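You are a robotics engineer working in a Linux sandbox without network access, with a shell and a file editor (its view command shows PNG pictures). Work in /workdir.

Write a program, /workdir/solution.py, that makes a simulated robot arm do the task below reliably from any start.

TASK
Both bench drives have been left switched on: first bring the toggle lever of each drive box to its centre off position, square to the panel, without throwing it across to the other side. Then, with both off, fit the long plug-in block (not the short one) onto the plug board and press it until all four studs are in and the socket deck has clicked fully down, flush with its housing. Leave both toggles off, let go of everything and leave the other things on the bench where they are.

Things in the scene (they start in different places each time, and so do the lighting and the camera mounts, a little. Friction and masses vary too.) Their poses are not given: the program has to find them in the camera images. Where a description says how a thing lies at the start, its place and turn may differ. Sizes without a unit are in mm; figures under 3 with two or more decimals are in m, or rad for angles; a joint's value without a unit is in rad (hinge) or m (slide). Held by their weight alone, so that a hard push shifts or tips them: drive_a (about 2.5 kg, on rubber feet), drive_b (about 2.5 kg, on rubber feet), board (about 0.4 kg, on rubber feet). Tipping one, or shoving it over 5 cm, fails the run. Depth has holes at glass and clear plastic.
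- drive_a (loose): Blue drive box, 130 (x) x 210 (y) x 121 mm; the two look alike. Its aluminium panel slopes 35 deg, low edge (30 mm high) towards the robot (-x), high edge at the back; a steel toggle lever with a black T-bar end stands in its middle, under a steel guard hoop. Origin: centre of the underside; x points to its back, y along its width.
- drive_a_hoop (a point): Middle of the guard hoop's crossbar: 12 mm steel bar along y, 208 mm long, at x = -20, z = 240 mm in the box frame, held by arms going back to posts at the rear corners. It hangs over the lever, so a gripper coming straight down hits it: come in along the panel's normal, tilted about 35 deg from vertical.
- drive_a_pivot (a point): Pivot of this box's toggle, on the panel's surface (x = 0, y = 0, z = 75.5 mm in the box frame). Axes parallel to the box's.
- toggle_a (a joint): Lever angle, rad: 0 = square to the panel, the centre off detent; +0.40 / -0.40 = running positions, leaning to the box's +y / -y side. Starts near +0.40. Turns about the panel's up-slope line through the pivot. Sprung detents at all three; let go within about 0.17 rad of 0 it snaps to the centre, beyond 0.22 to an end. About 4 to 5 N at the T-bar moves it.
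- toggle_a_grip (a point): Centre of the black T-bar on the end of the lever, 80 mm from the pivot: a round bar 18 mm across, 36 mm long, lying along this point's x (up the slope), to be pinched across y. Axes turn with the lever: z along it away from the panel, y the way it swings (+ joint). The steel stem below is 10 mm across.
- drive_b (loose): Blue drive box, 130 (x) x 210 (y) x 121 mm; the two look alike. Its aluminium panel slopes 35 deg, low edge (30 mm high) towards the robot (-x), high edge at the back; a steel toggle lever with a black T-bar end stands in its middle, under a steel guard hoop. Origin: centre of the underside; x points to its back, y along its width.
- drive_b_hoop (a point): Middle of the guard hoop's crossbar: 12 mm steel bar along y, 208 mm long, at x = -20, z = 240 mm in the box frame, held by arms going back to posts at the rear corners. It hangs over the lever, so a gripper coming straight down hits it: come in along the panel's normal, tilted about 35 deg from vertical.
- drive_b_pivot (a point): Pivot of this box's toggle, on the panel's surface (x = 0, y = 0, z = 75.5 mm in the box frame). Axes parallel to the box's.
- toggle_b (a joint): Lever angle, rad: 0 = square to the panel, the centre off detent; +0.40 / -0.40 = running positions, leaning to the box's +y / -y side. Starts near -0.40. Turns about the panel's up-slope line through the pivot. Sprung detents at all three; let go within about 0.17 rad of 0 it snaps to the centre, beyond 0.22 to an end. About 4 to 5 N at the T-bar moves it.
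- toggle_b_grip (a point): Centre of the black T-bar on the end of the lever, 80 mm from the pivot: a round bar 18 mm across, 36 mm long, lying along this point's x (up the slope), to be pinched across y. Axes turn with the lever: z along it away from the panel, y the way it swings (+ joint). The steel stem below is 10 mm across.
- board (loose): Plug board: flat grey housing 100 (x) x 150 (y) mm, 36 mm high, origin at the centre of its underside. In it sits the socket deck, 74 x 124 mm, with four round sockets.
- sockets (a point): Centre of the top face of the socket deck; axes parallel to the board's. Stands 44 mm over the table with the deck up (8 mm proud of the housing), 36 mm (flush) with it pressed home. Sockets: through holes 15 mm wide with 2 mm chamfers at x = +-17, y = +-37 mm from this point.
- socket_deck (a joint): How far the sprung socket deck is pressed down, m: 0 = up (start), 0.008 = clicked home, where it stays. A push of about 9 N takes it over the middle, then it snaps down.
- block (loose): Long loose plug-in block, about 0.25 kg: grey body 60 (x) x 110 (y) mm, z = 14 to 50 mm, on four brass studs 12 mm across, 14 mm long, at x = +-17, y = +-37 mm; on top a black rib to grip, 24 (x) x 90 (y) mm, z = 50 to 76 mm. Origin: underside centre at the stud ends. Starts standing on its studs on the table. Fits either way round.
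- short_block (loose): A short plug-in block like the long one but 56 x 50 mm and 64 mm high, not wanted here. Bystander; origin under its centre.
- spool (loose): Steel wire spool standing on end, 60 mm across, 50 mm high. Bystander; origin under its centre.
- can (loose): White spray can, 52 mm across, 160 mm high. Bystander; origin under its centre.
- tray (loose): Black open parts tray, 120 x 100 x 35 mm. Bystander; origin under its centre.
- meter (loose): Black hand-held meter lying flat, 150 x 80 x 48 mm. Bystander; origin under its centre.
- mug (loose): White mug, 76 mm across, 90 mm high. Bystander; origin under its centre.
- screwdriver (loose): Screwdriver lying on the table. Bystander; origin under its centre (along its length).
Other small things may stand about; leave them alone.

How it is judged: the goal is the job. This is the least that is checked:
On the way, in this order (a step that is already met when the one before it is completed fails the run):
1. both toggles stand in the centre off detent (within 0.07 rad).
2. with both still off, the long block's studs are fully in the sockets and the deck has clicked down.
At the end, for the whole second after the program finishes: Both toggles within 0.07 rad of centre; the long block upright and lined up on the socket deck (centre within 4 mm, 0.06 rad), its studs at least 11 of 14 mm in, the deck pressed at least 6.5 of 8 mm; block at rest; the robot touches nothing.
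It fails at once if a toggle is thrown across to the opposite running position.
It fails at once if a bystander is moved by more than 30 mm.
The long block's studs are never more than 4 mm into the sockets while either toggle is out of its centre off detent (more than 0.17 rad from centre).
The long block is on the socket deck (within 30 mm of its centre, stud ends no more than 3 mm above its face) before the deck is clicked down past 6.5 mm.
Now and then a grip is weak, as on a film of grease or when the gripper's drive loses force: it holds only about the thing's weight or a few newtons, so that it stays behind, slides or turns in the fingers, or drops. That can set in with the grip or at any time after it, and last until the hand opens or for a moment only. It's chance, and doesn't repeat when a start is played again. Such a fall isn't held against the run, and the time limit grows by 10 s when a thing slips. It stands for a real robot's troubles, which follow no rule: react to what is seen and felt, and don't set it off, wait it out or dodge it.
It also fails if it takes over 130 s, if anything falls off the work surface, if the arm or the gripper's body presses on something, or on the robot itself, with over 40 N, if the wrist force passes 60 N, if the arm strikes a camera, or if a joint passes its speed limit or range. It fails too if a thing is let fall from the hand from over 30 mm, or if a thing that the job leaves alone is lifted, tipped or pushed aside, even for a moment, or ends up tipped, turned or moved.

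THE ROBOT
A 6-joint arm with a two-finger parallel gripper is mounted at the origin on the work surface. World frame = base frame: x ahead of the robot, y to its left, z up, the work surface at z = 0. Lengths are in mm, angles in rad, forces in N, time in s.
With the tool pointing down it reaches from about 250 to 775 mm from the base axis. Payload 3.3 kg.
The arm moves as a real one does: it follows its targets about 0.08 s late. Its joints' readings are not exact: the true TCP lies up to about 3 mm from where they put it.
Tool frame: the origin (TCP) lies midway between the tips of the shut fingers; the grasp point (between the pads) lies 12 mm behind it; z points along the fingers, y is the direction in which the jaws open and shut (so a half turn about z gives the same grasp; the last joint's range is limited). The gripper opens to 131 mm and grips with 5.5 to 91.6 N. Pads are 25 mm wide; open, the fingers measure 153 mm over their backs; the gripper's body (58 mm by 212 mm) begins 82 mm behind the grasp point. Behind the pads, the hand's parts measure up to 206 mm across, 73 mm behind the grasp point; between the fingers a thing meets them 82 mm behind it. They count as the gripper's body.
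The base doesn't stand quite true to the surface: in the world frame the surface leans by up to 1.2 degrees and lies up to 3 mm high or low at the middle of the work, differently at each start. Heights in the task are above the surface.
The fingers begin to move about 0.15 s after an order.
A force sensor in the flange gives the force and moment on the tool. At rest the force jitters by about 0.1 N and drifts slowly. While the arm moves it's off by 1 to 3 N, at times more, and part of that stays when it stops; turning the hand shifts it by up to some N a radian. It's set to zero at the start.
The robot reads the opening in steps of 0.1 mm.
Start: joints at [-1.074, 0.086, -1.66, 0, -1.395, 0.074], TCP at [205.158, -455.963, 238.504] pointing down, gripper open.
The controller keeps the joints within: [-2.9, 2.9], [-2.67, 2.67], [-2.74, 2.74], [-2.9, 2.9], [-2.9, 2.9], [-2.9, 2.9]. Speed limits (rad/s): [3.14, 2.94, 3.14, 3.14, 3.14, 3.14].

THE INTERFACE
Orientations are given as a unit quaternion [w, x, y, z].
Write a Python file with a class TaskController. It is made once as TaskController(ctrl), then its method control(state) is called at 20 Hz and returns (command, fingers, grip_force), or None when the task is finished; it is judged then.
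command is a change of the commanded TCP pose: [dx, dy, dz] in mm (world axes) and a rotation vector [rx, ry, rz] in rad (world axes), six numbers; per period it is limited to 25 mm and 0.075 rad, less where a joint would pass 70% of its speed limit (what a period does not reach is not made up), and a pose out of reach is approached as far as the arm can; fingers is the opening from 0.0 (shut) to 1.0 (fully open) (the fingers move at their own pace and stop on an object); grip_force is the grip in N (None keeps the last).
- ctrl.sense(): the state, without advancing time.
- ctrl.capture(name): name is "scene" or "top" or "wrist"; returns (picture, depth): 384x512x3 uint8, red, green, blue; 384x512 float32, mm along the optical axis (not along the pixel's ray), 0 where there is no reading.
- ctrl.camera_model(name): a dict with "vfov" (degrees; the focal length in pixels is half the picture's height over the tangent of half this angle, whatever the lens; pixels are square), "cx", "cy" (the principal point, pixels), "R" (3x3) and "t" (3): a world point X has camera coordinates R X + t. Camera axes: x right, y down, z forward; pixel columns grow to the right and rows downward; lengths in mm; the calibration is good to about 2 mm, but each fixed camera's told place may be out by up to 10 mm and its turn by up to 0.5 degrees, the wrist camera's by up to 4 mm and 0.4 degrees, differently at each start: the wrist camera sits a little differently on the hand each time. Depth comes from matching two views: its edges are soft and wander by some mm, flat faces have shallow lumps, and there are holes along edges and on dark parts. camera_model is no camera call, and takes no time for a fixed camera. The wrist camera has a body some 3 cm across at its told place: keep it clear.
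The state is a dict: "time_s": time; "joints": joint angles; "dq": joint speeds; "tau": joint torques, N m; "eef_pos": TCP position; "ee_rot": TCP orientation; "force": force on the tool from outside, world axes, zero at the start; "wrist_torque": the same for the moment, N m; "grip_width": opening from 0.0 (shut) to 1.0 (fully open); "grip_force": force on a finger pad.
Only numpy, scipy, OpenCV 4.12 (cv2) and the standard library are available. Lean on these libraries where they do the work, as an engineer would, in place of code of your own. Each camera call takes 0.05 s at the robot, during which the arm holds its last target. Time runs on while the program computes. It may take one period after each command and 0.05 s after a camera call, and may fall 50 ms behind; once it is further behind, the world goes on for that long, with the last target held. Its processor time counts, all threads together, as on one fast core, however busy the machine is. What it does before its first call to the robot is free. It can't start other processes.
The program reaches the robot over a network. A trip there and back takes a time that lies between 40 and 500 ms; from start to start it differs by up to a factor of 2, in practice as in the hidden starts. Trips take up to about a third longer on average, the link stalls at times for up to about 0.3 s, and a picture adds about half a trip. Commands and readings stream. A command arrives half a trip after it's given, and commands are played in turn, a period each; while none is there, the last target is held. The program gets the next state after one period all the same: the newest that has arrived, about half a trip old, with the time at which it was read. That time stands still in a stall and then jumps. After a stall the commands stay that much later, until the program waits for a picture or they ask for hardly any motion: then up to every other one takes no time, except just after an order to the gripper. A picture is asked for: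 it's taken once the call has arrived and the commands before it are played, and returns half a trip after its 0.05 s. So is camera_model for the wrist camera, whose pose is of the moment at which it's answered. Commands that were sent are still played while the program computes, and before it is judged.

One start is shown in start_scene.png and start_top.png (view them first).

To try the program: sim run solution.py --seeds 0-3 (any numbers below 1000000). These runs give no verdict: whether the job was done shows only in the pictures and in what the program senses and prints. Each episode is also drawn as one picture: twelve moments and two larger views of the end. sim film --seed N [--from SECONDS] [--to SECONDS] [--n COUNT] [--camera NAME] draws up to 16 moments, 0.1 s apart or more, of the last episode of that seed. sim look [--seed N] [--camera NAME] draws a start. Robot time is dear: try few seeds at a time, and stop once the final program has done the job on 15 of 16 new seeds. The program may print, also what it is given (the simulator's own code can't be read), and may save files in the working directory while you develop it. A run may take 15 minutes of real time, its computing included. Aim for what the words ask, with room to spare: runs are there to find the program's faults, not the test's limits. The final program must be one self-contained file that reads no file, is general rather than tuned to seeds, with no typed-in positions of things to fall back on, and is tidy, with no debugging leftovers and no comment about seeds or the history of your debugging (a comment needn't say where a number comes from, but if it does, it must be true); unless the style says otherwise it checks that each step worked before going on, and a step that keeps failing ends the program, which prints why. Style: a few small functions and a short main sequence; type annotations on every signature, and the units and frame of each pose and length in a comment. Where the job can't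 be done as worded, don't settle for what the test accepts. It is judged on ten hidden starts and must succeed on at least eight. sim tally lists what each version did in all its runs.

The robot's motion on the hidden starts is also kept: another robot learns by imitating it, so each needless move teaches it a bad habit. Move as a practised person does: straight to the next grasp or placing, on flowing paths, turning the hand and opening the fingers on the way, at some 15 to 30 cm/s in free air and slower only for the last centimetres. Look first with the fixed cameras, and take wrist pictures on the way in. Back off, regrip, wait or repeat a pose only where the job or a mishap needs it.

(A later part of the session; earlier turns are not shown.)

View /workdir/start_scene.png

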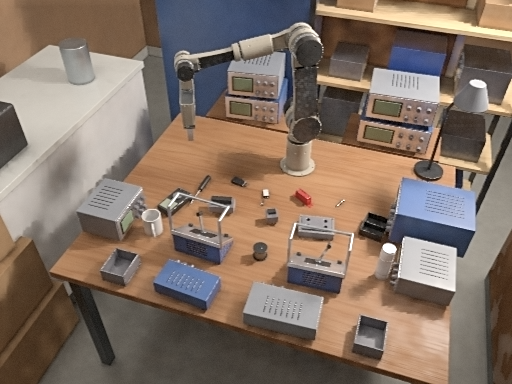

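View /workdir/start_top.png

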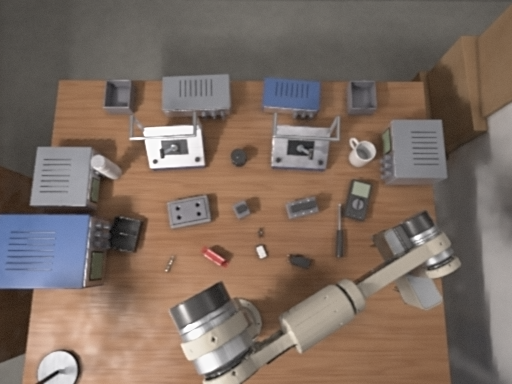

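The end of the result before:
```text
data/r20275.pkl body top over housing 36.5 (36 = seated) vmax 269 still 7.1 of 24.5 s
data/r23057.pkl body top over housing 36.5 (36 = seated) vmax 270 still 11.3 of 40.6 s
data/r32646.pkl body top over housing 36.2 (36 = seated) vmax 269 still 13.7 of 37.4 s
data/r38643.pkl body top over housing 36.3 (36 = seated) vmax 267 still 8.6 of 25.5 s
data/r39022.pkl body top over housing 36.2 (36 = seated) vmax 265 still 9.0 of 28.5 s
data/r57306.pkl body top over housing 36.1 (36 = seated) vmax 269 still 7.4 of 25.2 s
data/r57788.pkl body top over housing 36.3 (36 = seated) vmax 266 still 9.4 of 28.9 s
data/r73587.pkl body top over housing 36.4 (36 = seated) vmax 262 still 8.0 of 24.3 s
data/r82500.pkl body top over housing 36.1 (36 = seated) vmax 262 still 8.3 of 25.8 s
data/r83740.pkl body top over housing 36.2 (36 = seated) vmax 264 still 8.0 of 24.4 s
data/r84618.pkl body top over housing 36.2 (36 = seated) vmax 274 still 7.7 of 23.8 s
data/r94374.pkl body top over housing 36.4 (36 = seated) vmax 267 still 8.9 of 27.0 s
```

```bash
cd /workdir; sim run solution.py --seeds 108-115 | tee final2.txt; cat > t13.py <<'E'
import re,cv2,numpy as np
for k,f in enumerate(('final1.txt','final2.txt')):
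    o=[]
    for s,p in re.findall(r'seed (\d+) drawn, picture: (\S+)',open(f).read()):
        im=cv2.imread(p); a=np.hstack([im[745:1015,200:420],im[745:1015,690:1090]]); a=cv2.resize(a,None,fx=1.55,fy=1.55,interpolation=cv2.INTER_CUBIC); cv2.putText(a,s,(5,25),0,.8,(0,255,255),2); o.append(a)
    cv2.imwrite('ab'[k]+'.png',np.vstack([np.hstack(o[i:i+2]) for i in range(0,8,2)]))
E
python3 t13.py
```

View /workdir/a.png

View /workdir/b.png

```text
seed 108: ran (28.6 s, 0.26 s of it while the program computed)
  peaks (forces smoothed over 0.04 s; joint_speed as a share of its limit): {'wrist_N': 26.07, 'joint_speed': 0.57}
  printed:
    done: both toggles off, block seated 0.2 mm off centre, stud ends at 22.8 mm
seed 109: ran (27.18 s, 0.24 s of it while the program computed)
  peaks (forces smoothed over 0.04 s; joint_speed as a share of its limit): {'wrist_N': 18.74, 'joint_speed': 0.57}
  printed:
    done: both toggles off, block seated 2.5 mm off centre, stud ends at 22.2 mm
seed 110: ran (26.72 s, 0.26 s of it while the program computed)
  peaks (forces smoothed over 0.04 s; joint_speed as a share of its limit): {'wrist_N': 25.49, 'joint_speed': 0.39}
  printed:
    done: both toggles off, block seated 1.3 mm off centre, stud ends at 23.0 mm
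seed 111: ran (27.62 s, 0.25 s of it while the program computed)
  peaks (forces smoothed over 0.04 s; joint_speed as a share of its limit): {'wrist_N': 24.36, 'joint_speed': 0.57}
  printed:
    done: both toggles off, block seated 1.3 mm off centre, stud ends at 22.3 mm
seed 112: ran (25.92 s, 0.19 s of it while the program computed)
  peaks (forces smoothed over 0.04 s; joint_speed as a share of its limit): {'wrist_N': 23.53, 'joint_speed': 0.57}
  printed:
    done: both toggles off, block seated 0.8 mm off centre, stud ends at 22.8 mm
seed 113: ran (29.47 s, 0.23 s of it while the program computed)
  peaks (forces smoothed over 0.04 s; joint_speed as a share of its limit): {'wrist_N': 25.97, 'joint_speed': 0.57}
  printed:
    done: both toggles off, block seated 0.2 mm off centre, stud ends at 23.7 mm
seed 114: ran (27.47 s, 0.21 s of it while the program computed)
  peaks (forces smoothed over 0.04 s; joint_speed as a share of its limit): {'wrist_N': 24.96, 'joint_speed': 0.44}
  printed:
    done: both toggles off, block seated 0.9 mm off centre, stud ends at 23.1 mm
seed 115: ran (27.08 s, 0.39 s of it while the program computed)
  peaks (forces smoothed over 0.04 s; joint_speed as a share of its limit): {'wrist_N': 22.88, 'joint_speed': 0.57}
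  printed:
    done: both toggles off, block seated 1.6 mm off centre, stud ends at 22.8 mm
seed 108 drawn, picture: /workdir/pics/film_49_108.png
seed 109 drawn, picture: /workdir/pics/film_49_109.png
seed 110 drawn, picture: /workdir/pics/film_49_110.png
seed 111 drawn, picture: /workdir/pics/film_49_111.png
seed 112 drawn, picture: /workdir/pics/film_49_112.png
seed 113 drawn, picture: /workdir/pics/film_49_113.png
seed 114 drawn, picture: /workdir/pics/film_49_114.png
seed 115 drawn, picture: /workdir/pics/film_49_115.png
8 run
```

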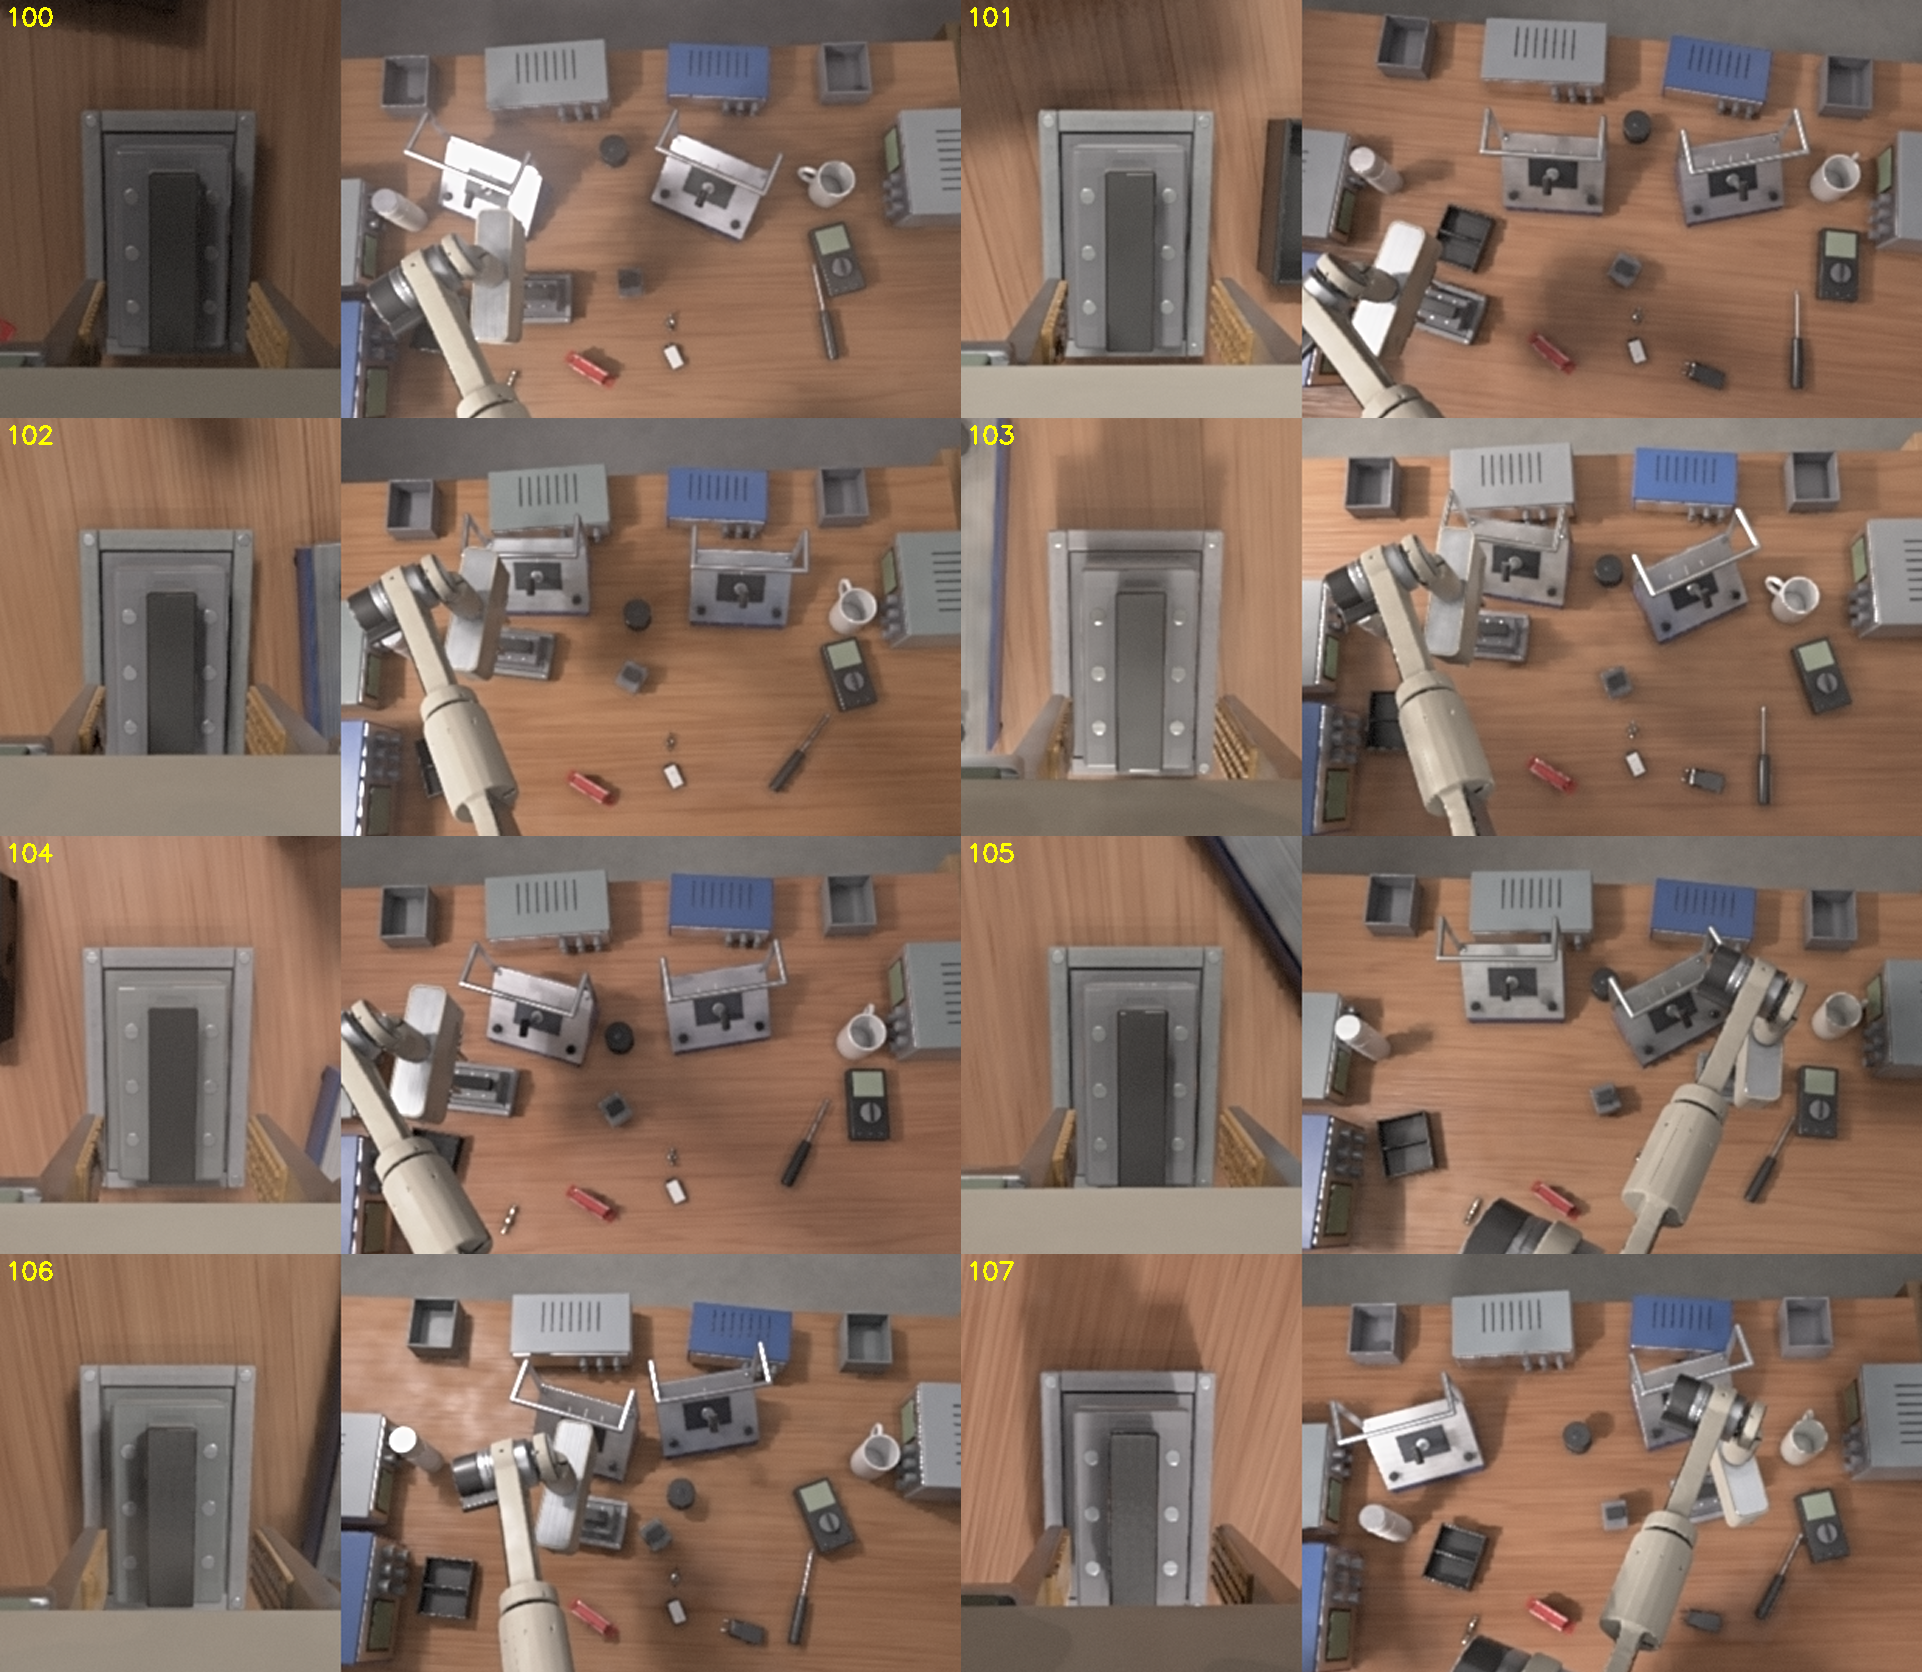

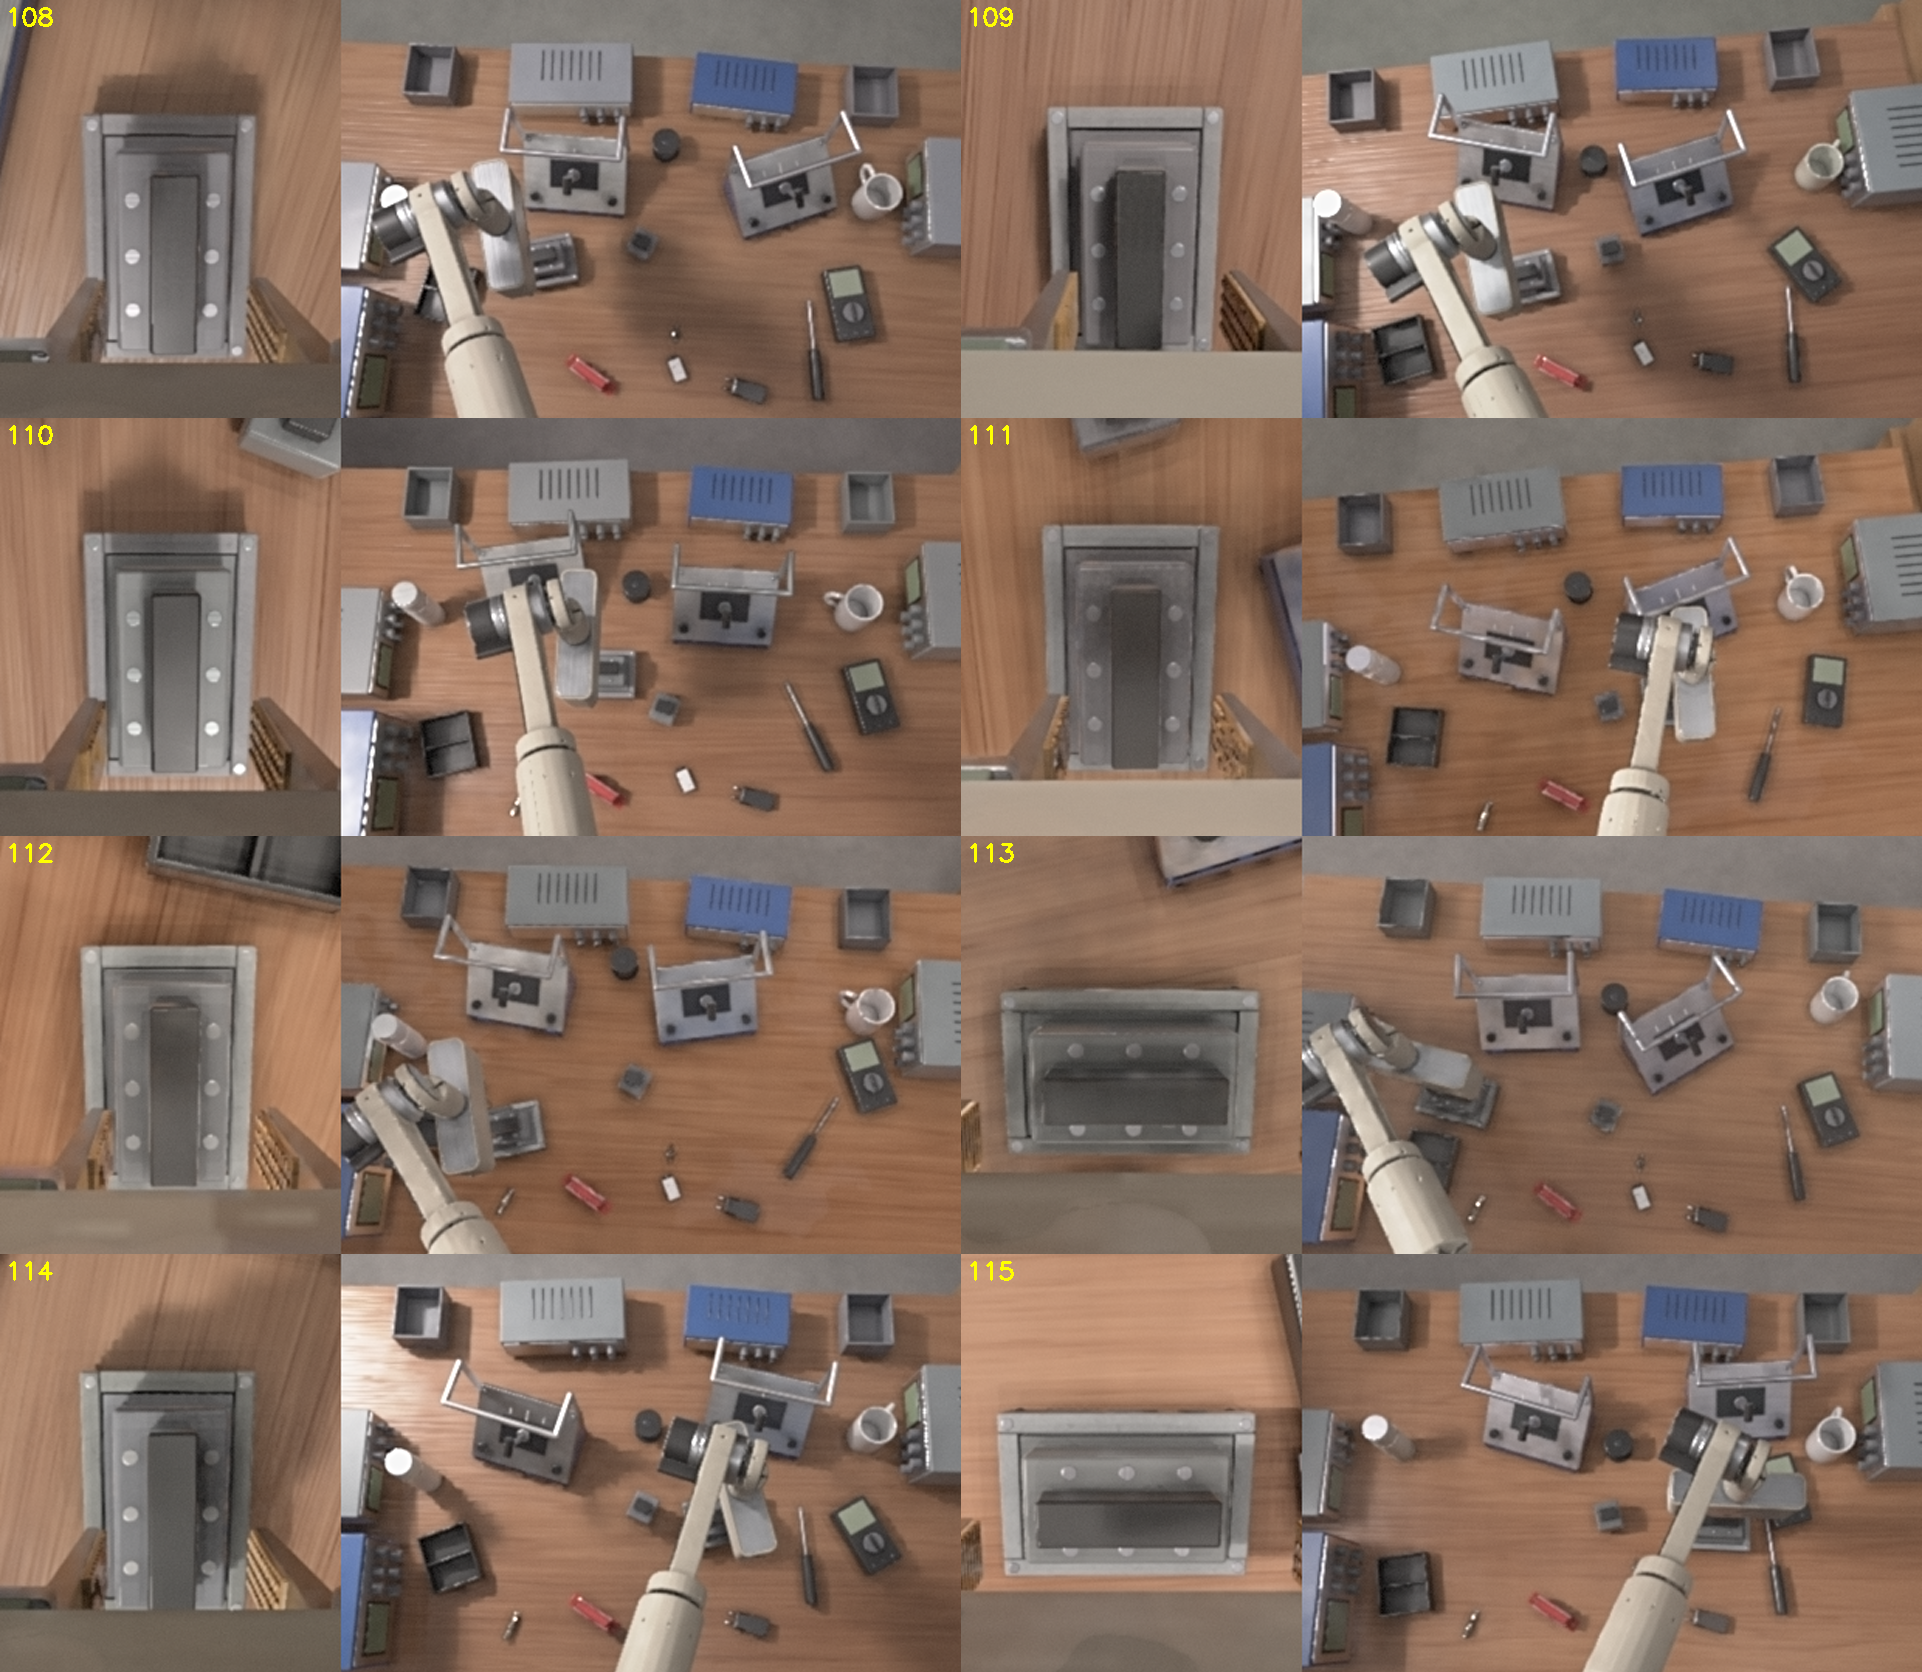

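```bash
cd /workdir; for s in 105 106 107 110 111; do sim film --seed $s --from 25.8 --to 26 --n 1 --camera scene; done > p.txt; python3 - <<'E'
import re,cv2,numpy as np
o=[]
for p in re.findall(r'picture: (\S+)',open('p.txt').read()):
    im=cv2.imread(p);print(im.shape); h=im.shape[0];w=h*4//3
    o.append(cv2.resize(im[int(.42*h):int(.82*h),int(.27*w):int(.77*w)],(640,384),interpolation=cv2.INTER_CUBIC))
o.append(o[0]*0);cv2.imwrite('a.png',np.vstack([np.hstack(o[:3]),np.hstack(o[3:6])]))
E
sim tally | tail -8; grep -n -i "seed\|open(\|pickle" solution.py
```

View /workdir/a.png

```text
(450, 1200, 3)
(450, 1200, 3)
(450, 1200, 3)
(450, 1200, 3)
(450, 1200, 3)
version 2, grab.py: 8 runs, on seeds 4-11; peak wrist force 0 N, highest fall 0 mm, largest shift of a thing to be left alone 0 mm
version 3, exp1.py: 2 runs, on seeds 0-1; peak wrist force 34 N, highest fall 0 mm, largest shift of a thing to be left alone 0 mm
version 4, dev.py: 4 runs, on seeds 0-3; peak wrist force 41 N, highest fall 0 mm, largest shift of a thing to be left alone 0 mm
version 5, dev.py: 6 runs, on seeds 4-9; peak wrist force 31 N, highest fall 0 mm, largest shift of a thing to be left alone 0 mm
version 6, devinj.py: 4 runs, on seeds 0-3; peak wrist force 63 N, highest fall 51 mm, largest shift of a thing to be left alone 8 mm
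version 7, devinj.py: 3 runs, on seeds 0-2; peak wrist force 27 N, highest fall 0 mm, largest shift of a thing to be left alone 0 mm
version 8, devinj.py: 2 runs, on seeds 10-11; peak wrist force 31 N, highest fall 3 mm, largest shift of a thing to be left alone 0 mm
version 9, solution.py as it stands: 16 runs, on seeds 100-115; peak wrist force 28 N, highest fall 0 mm, largest shift of a thing to be left alone 0 mm
```

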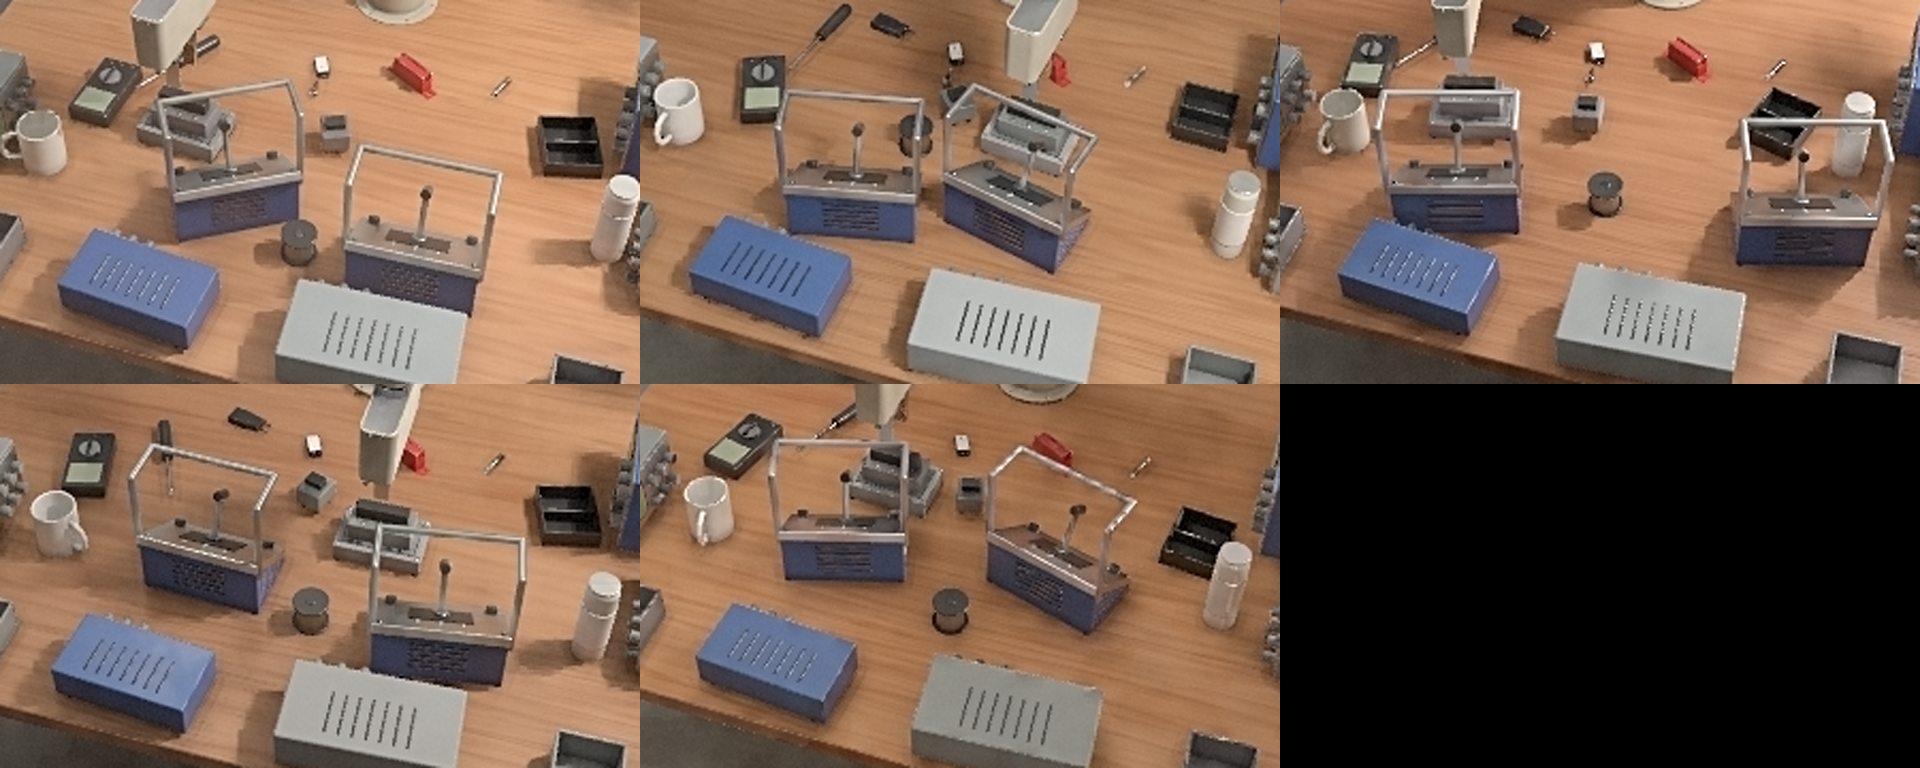

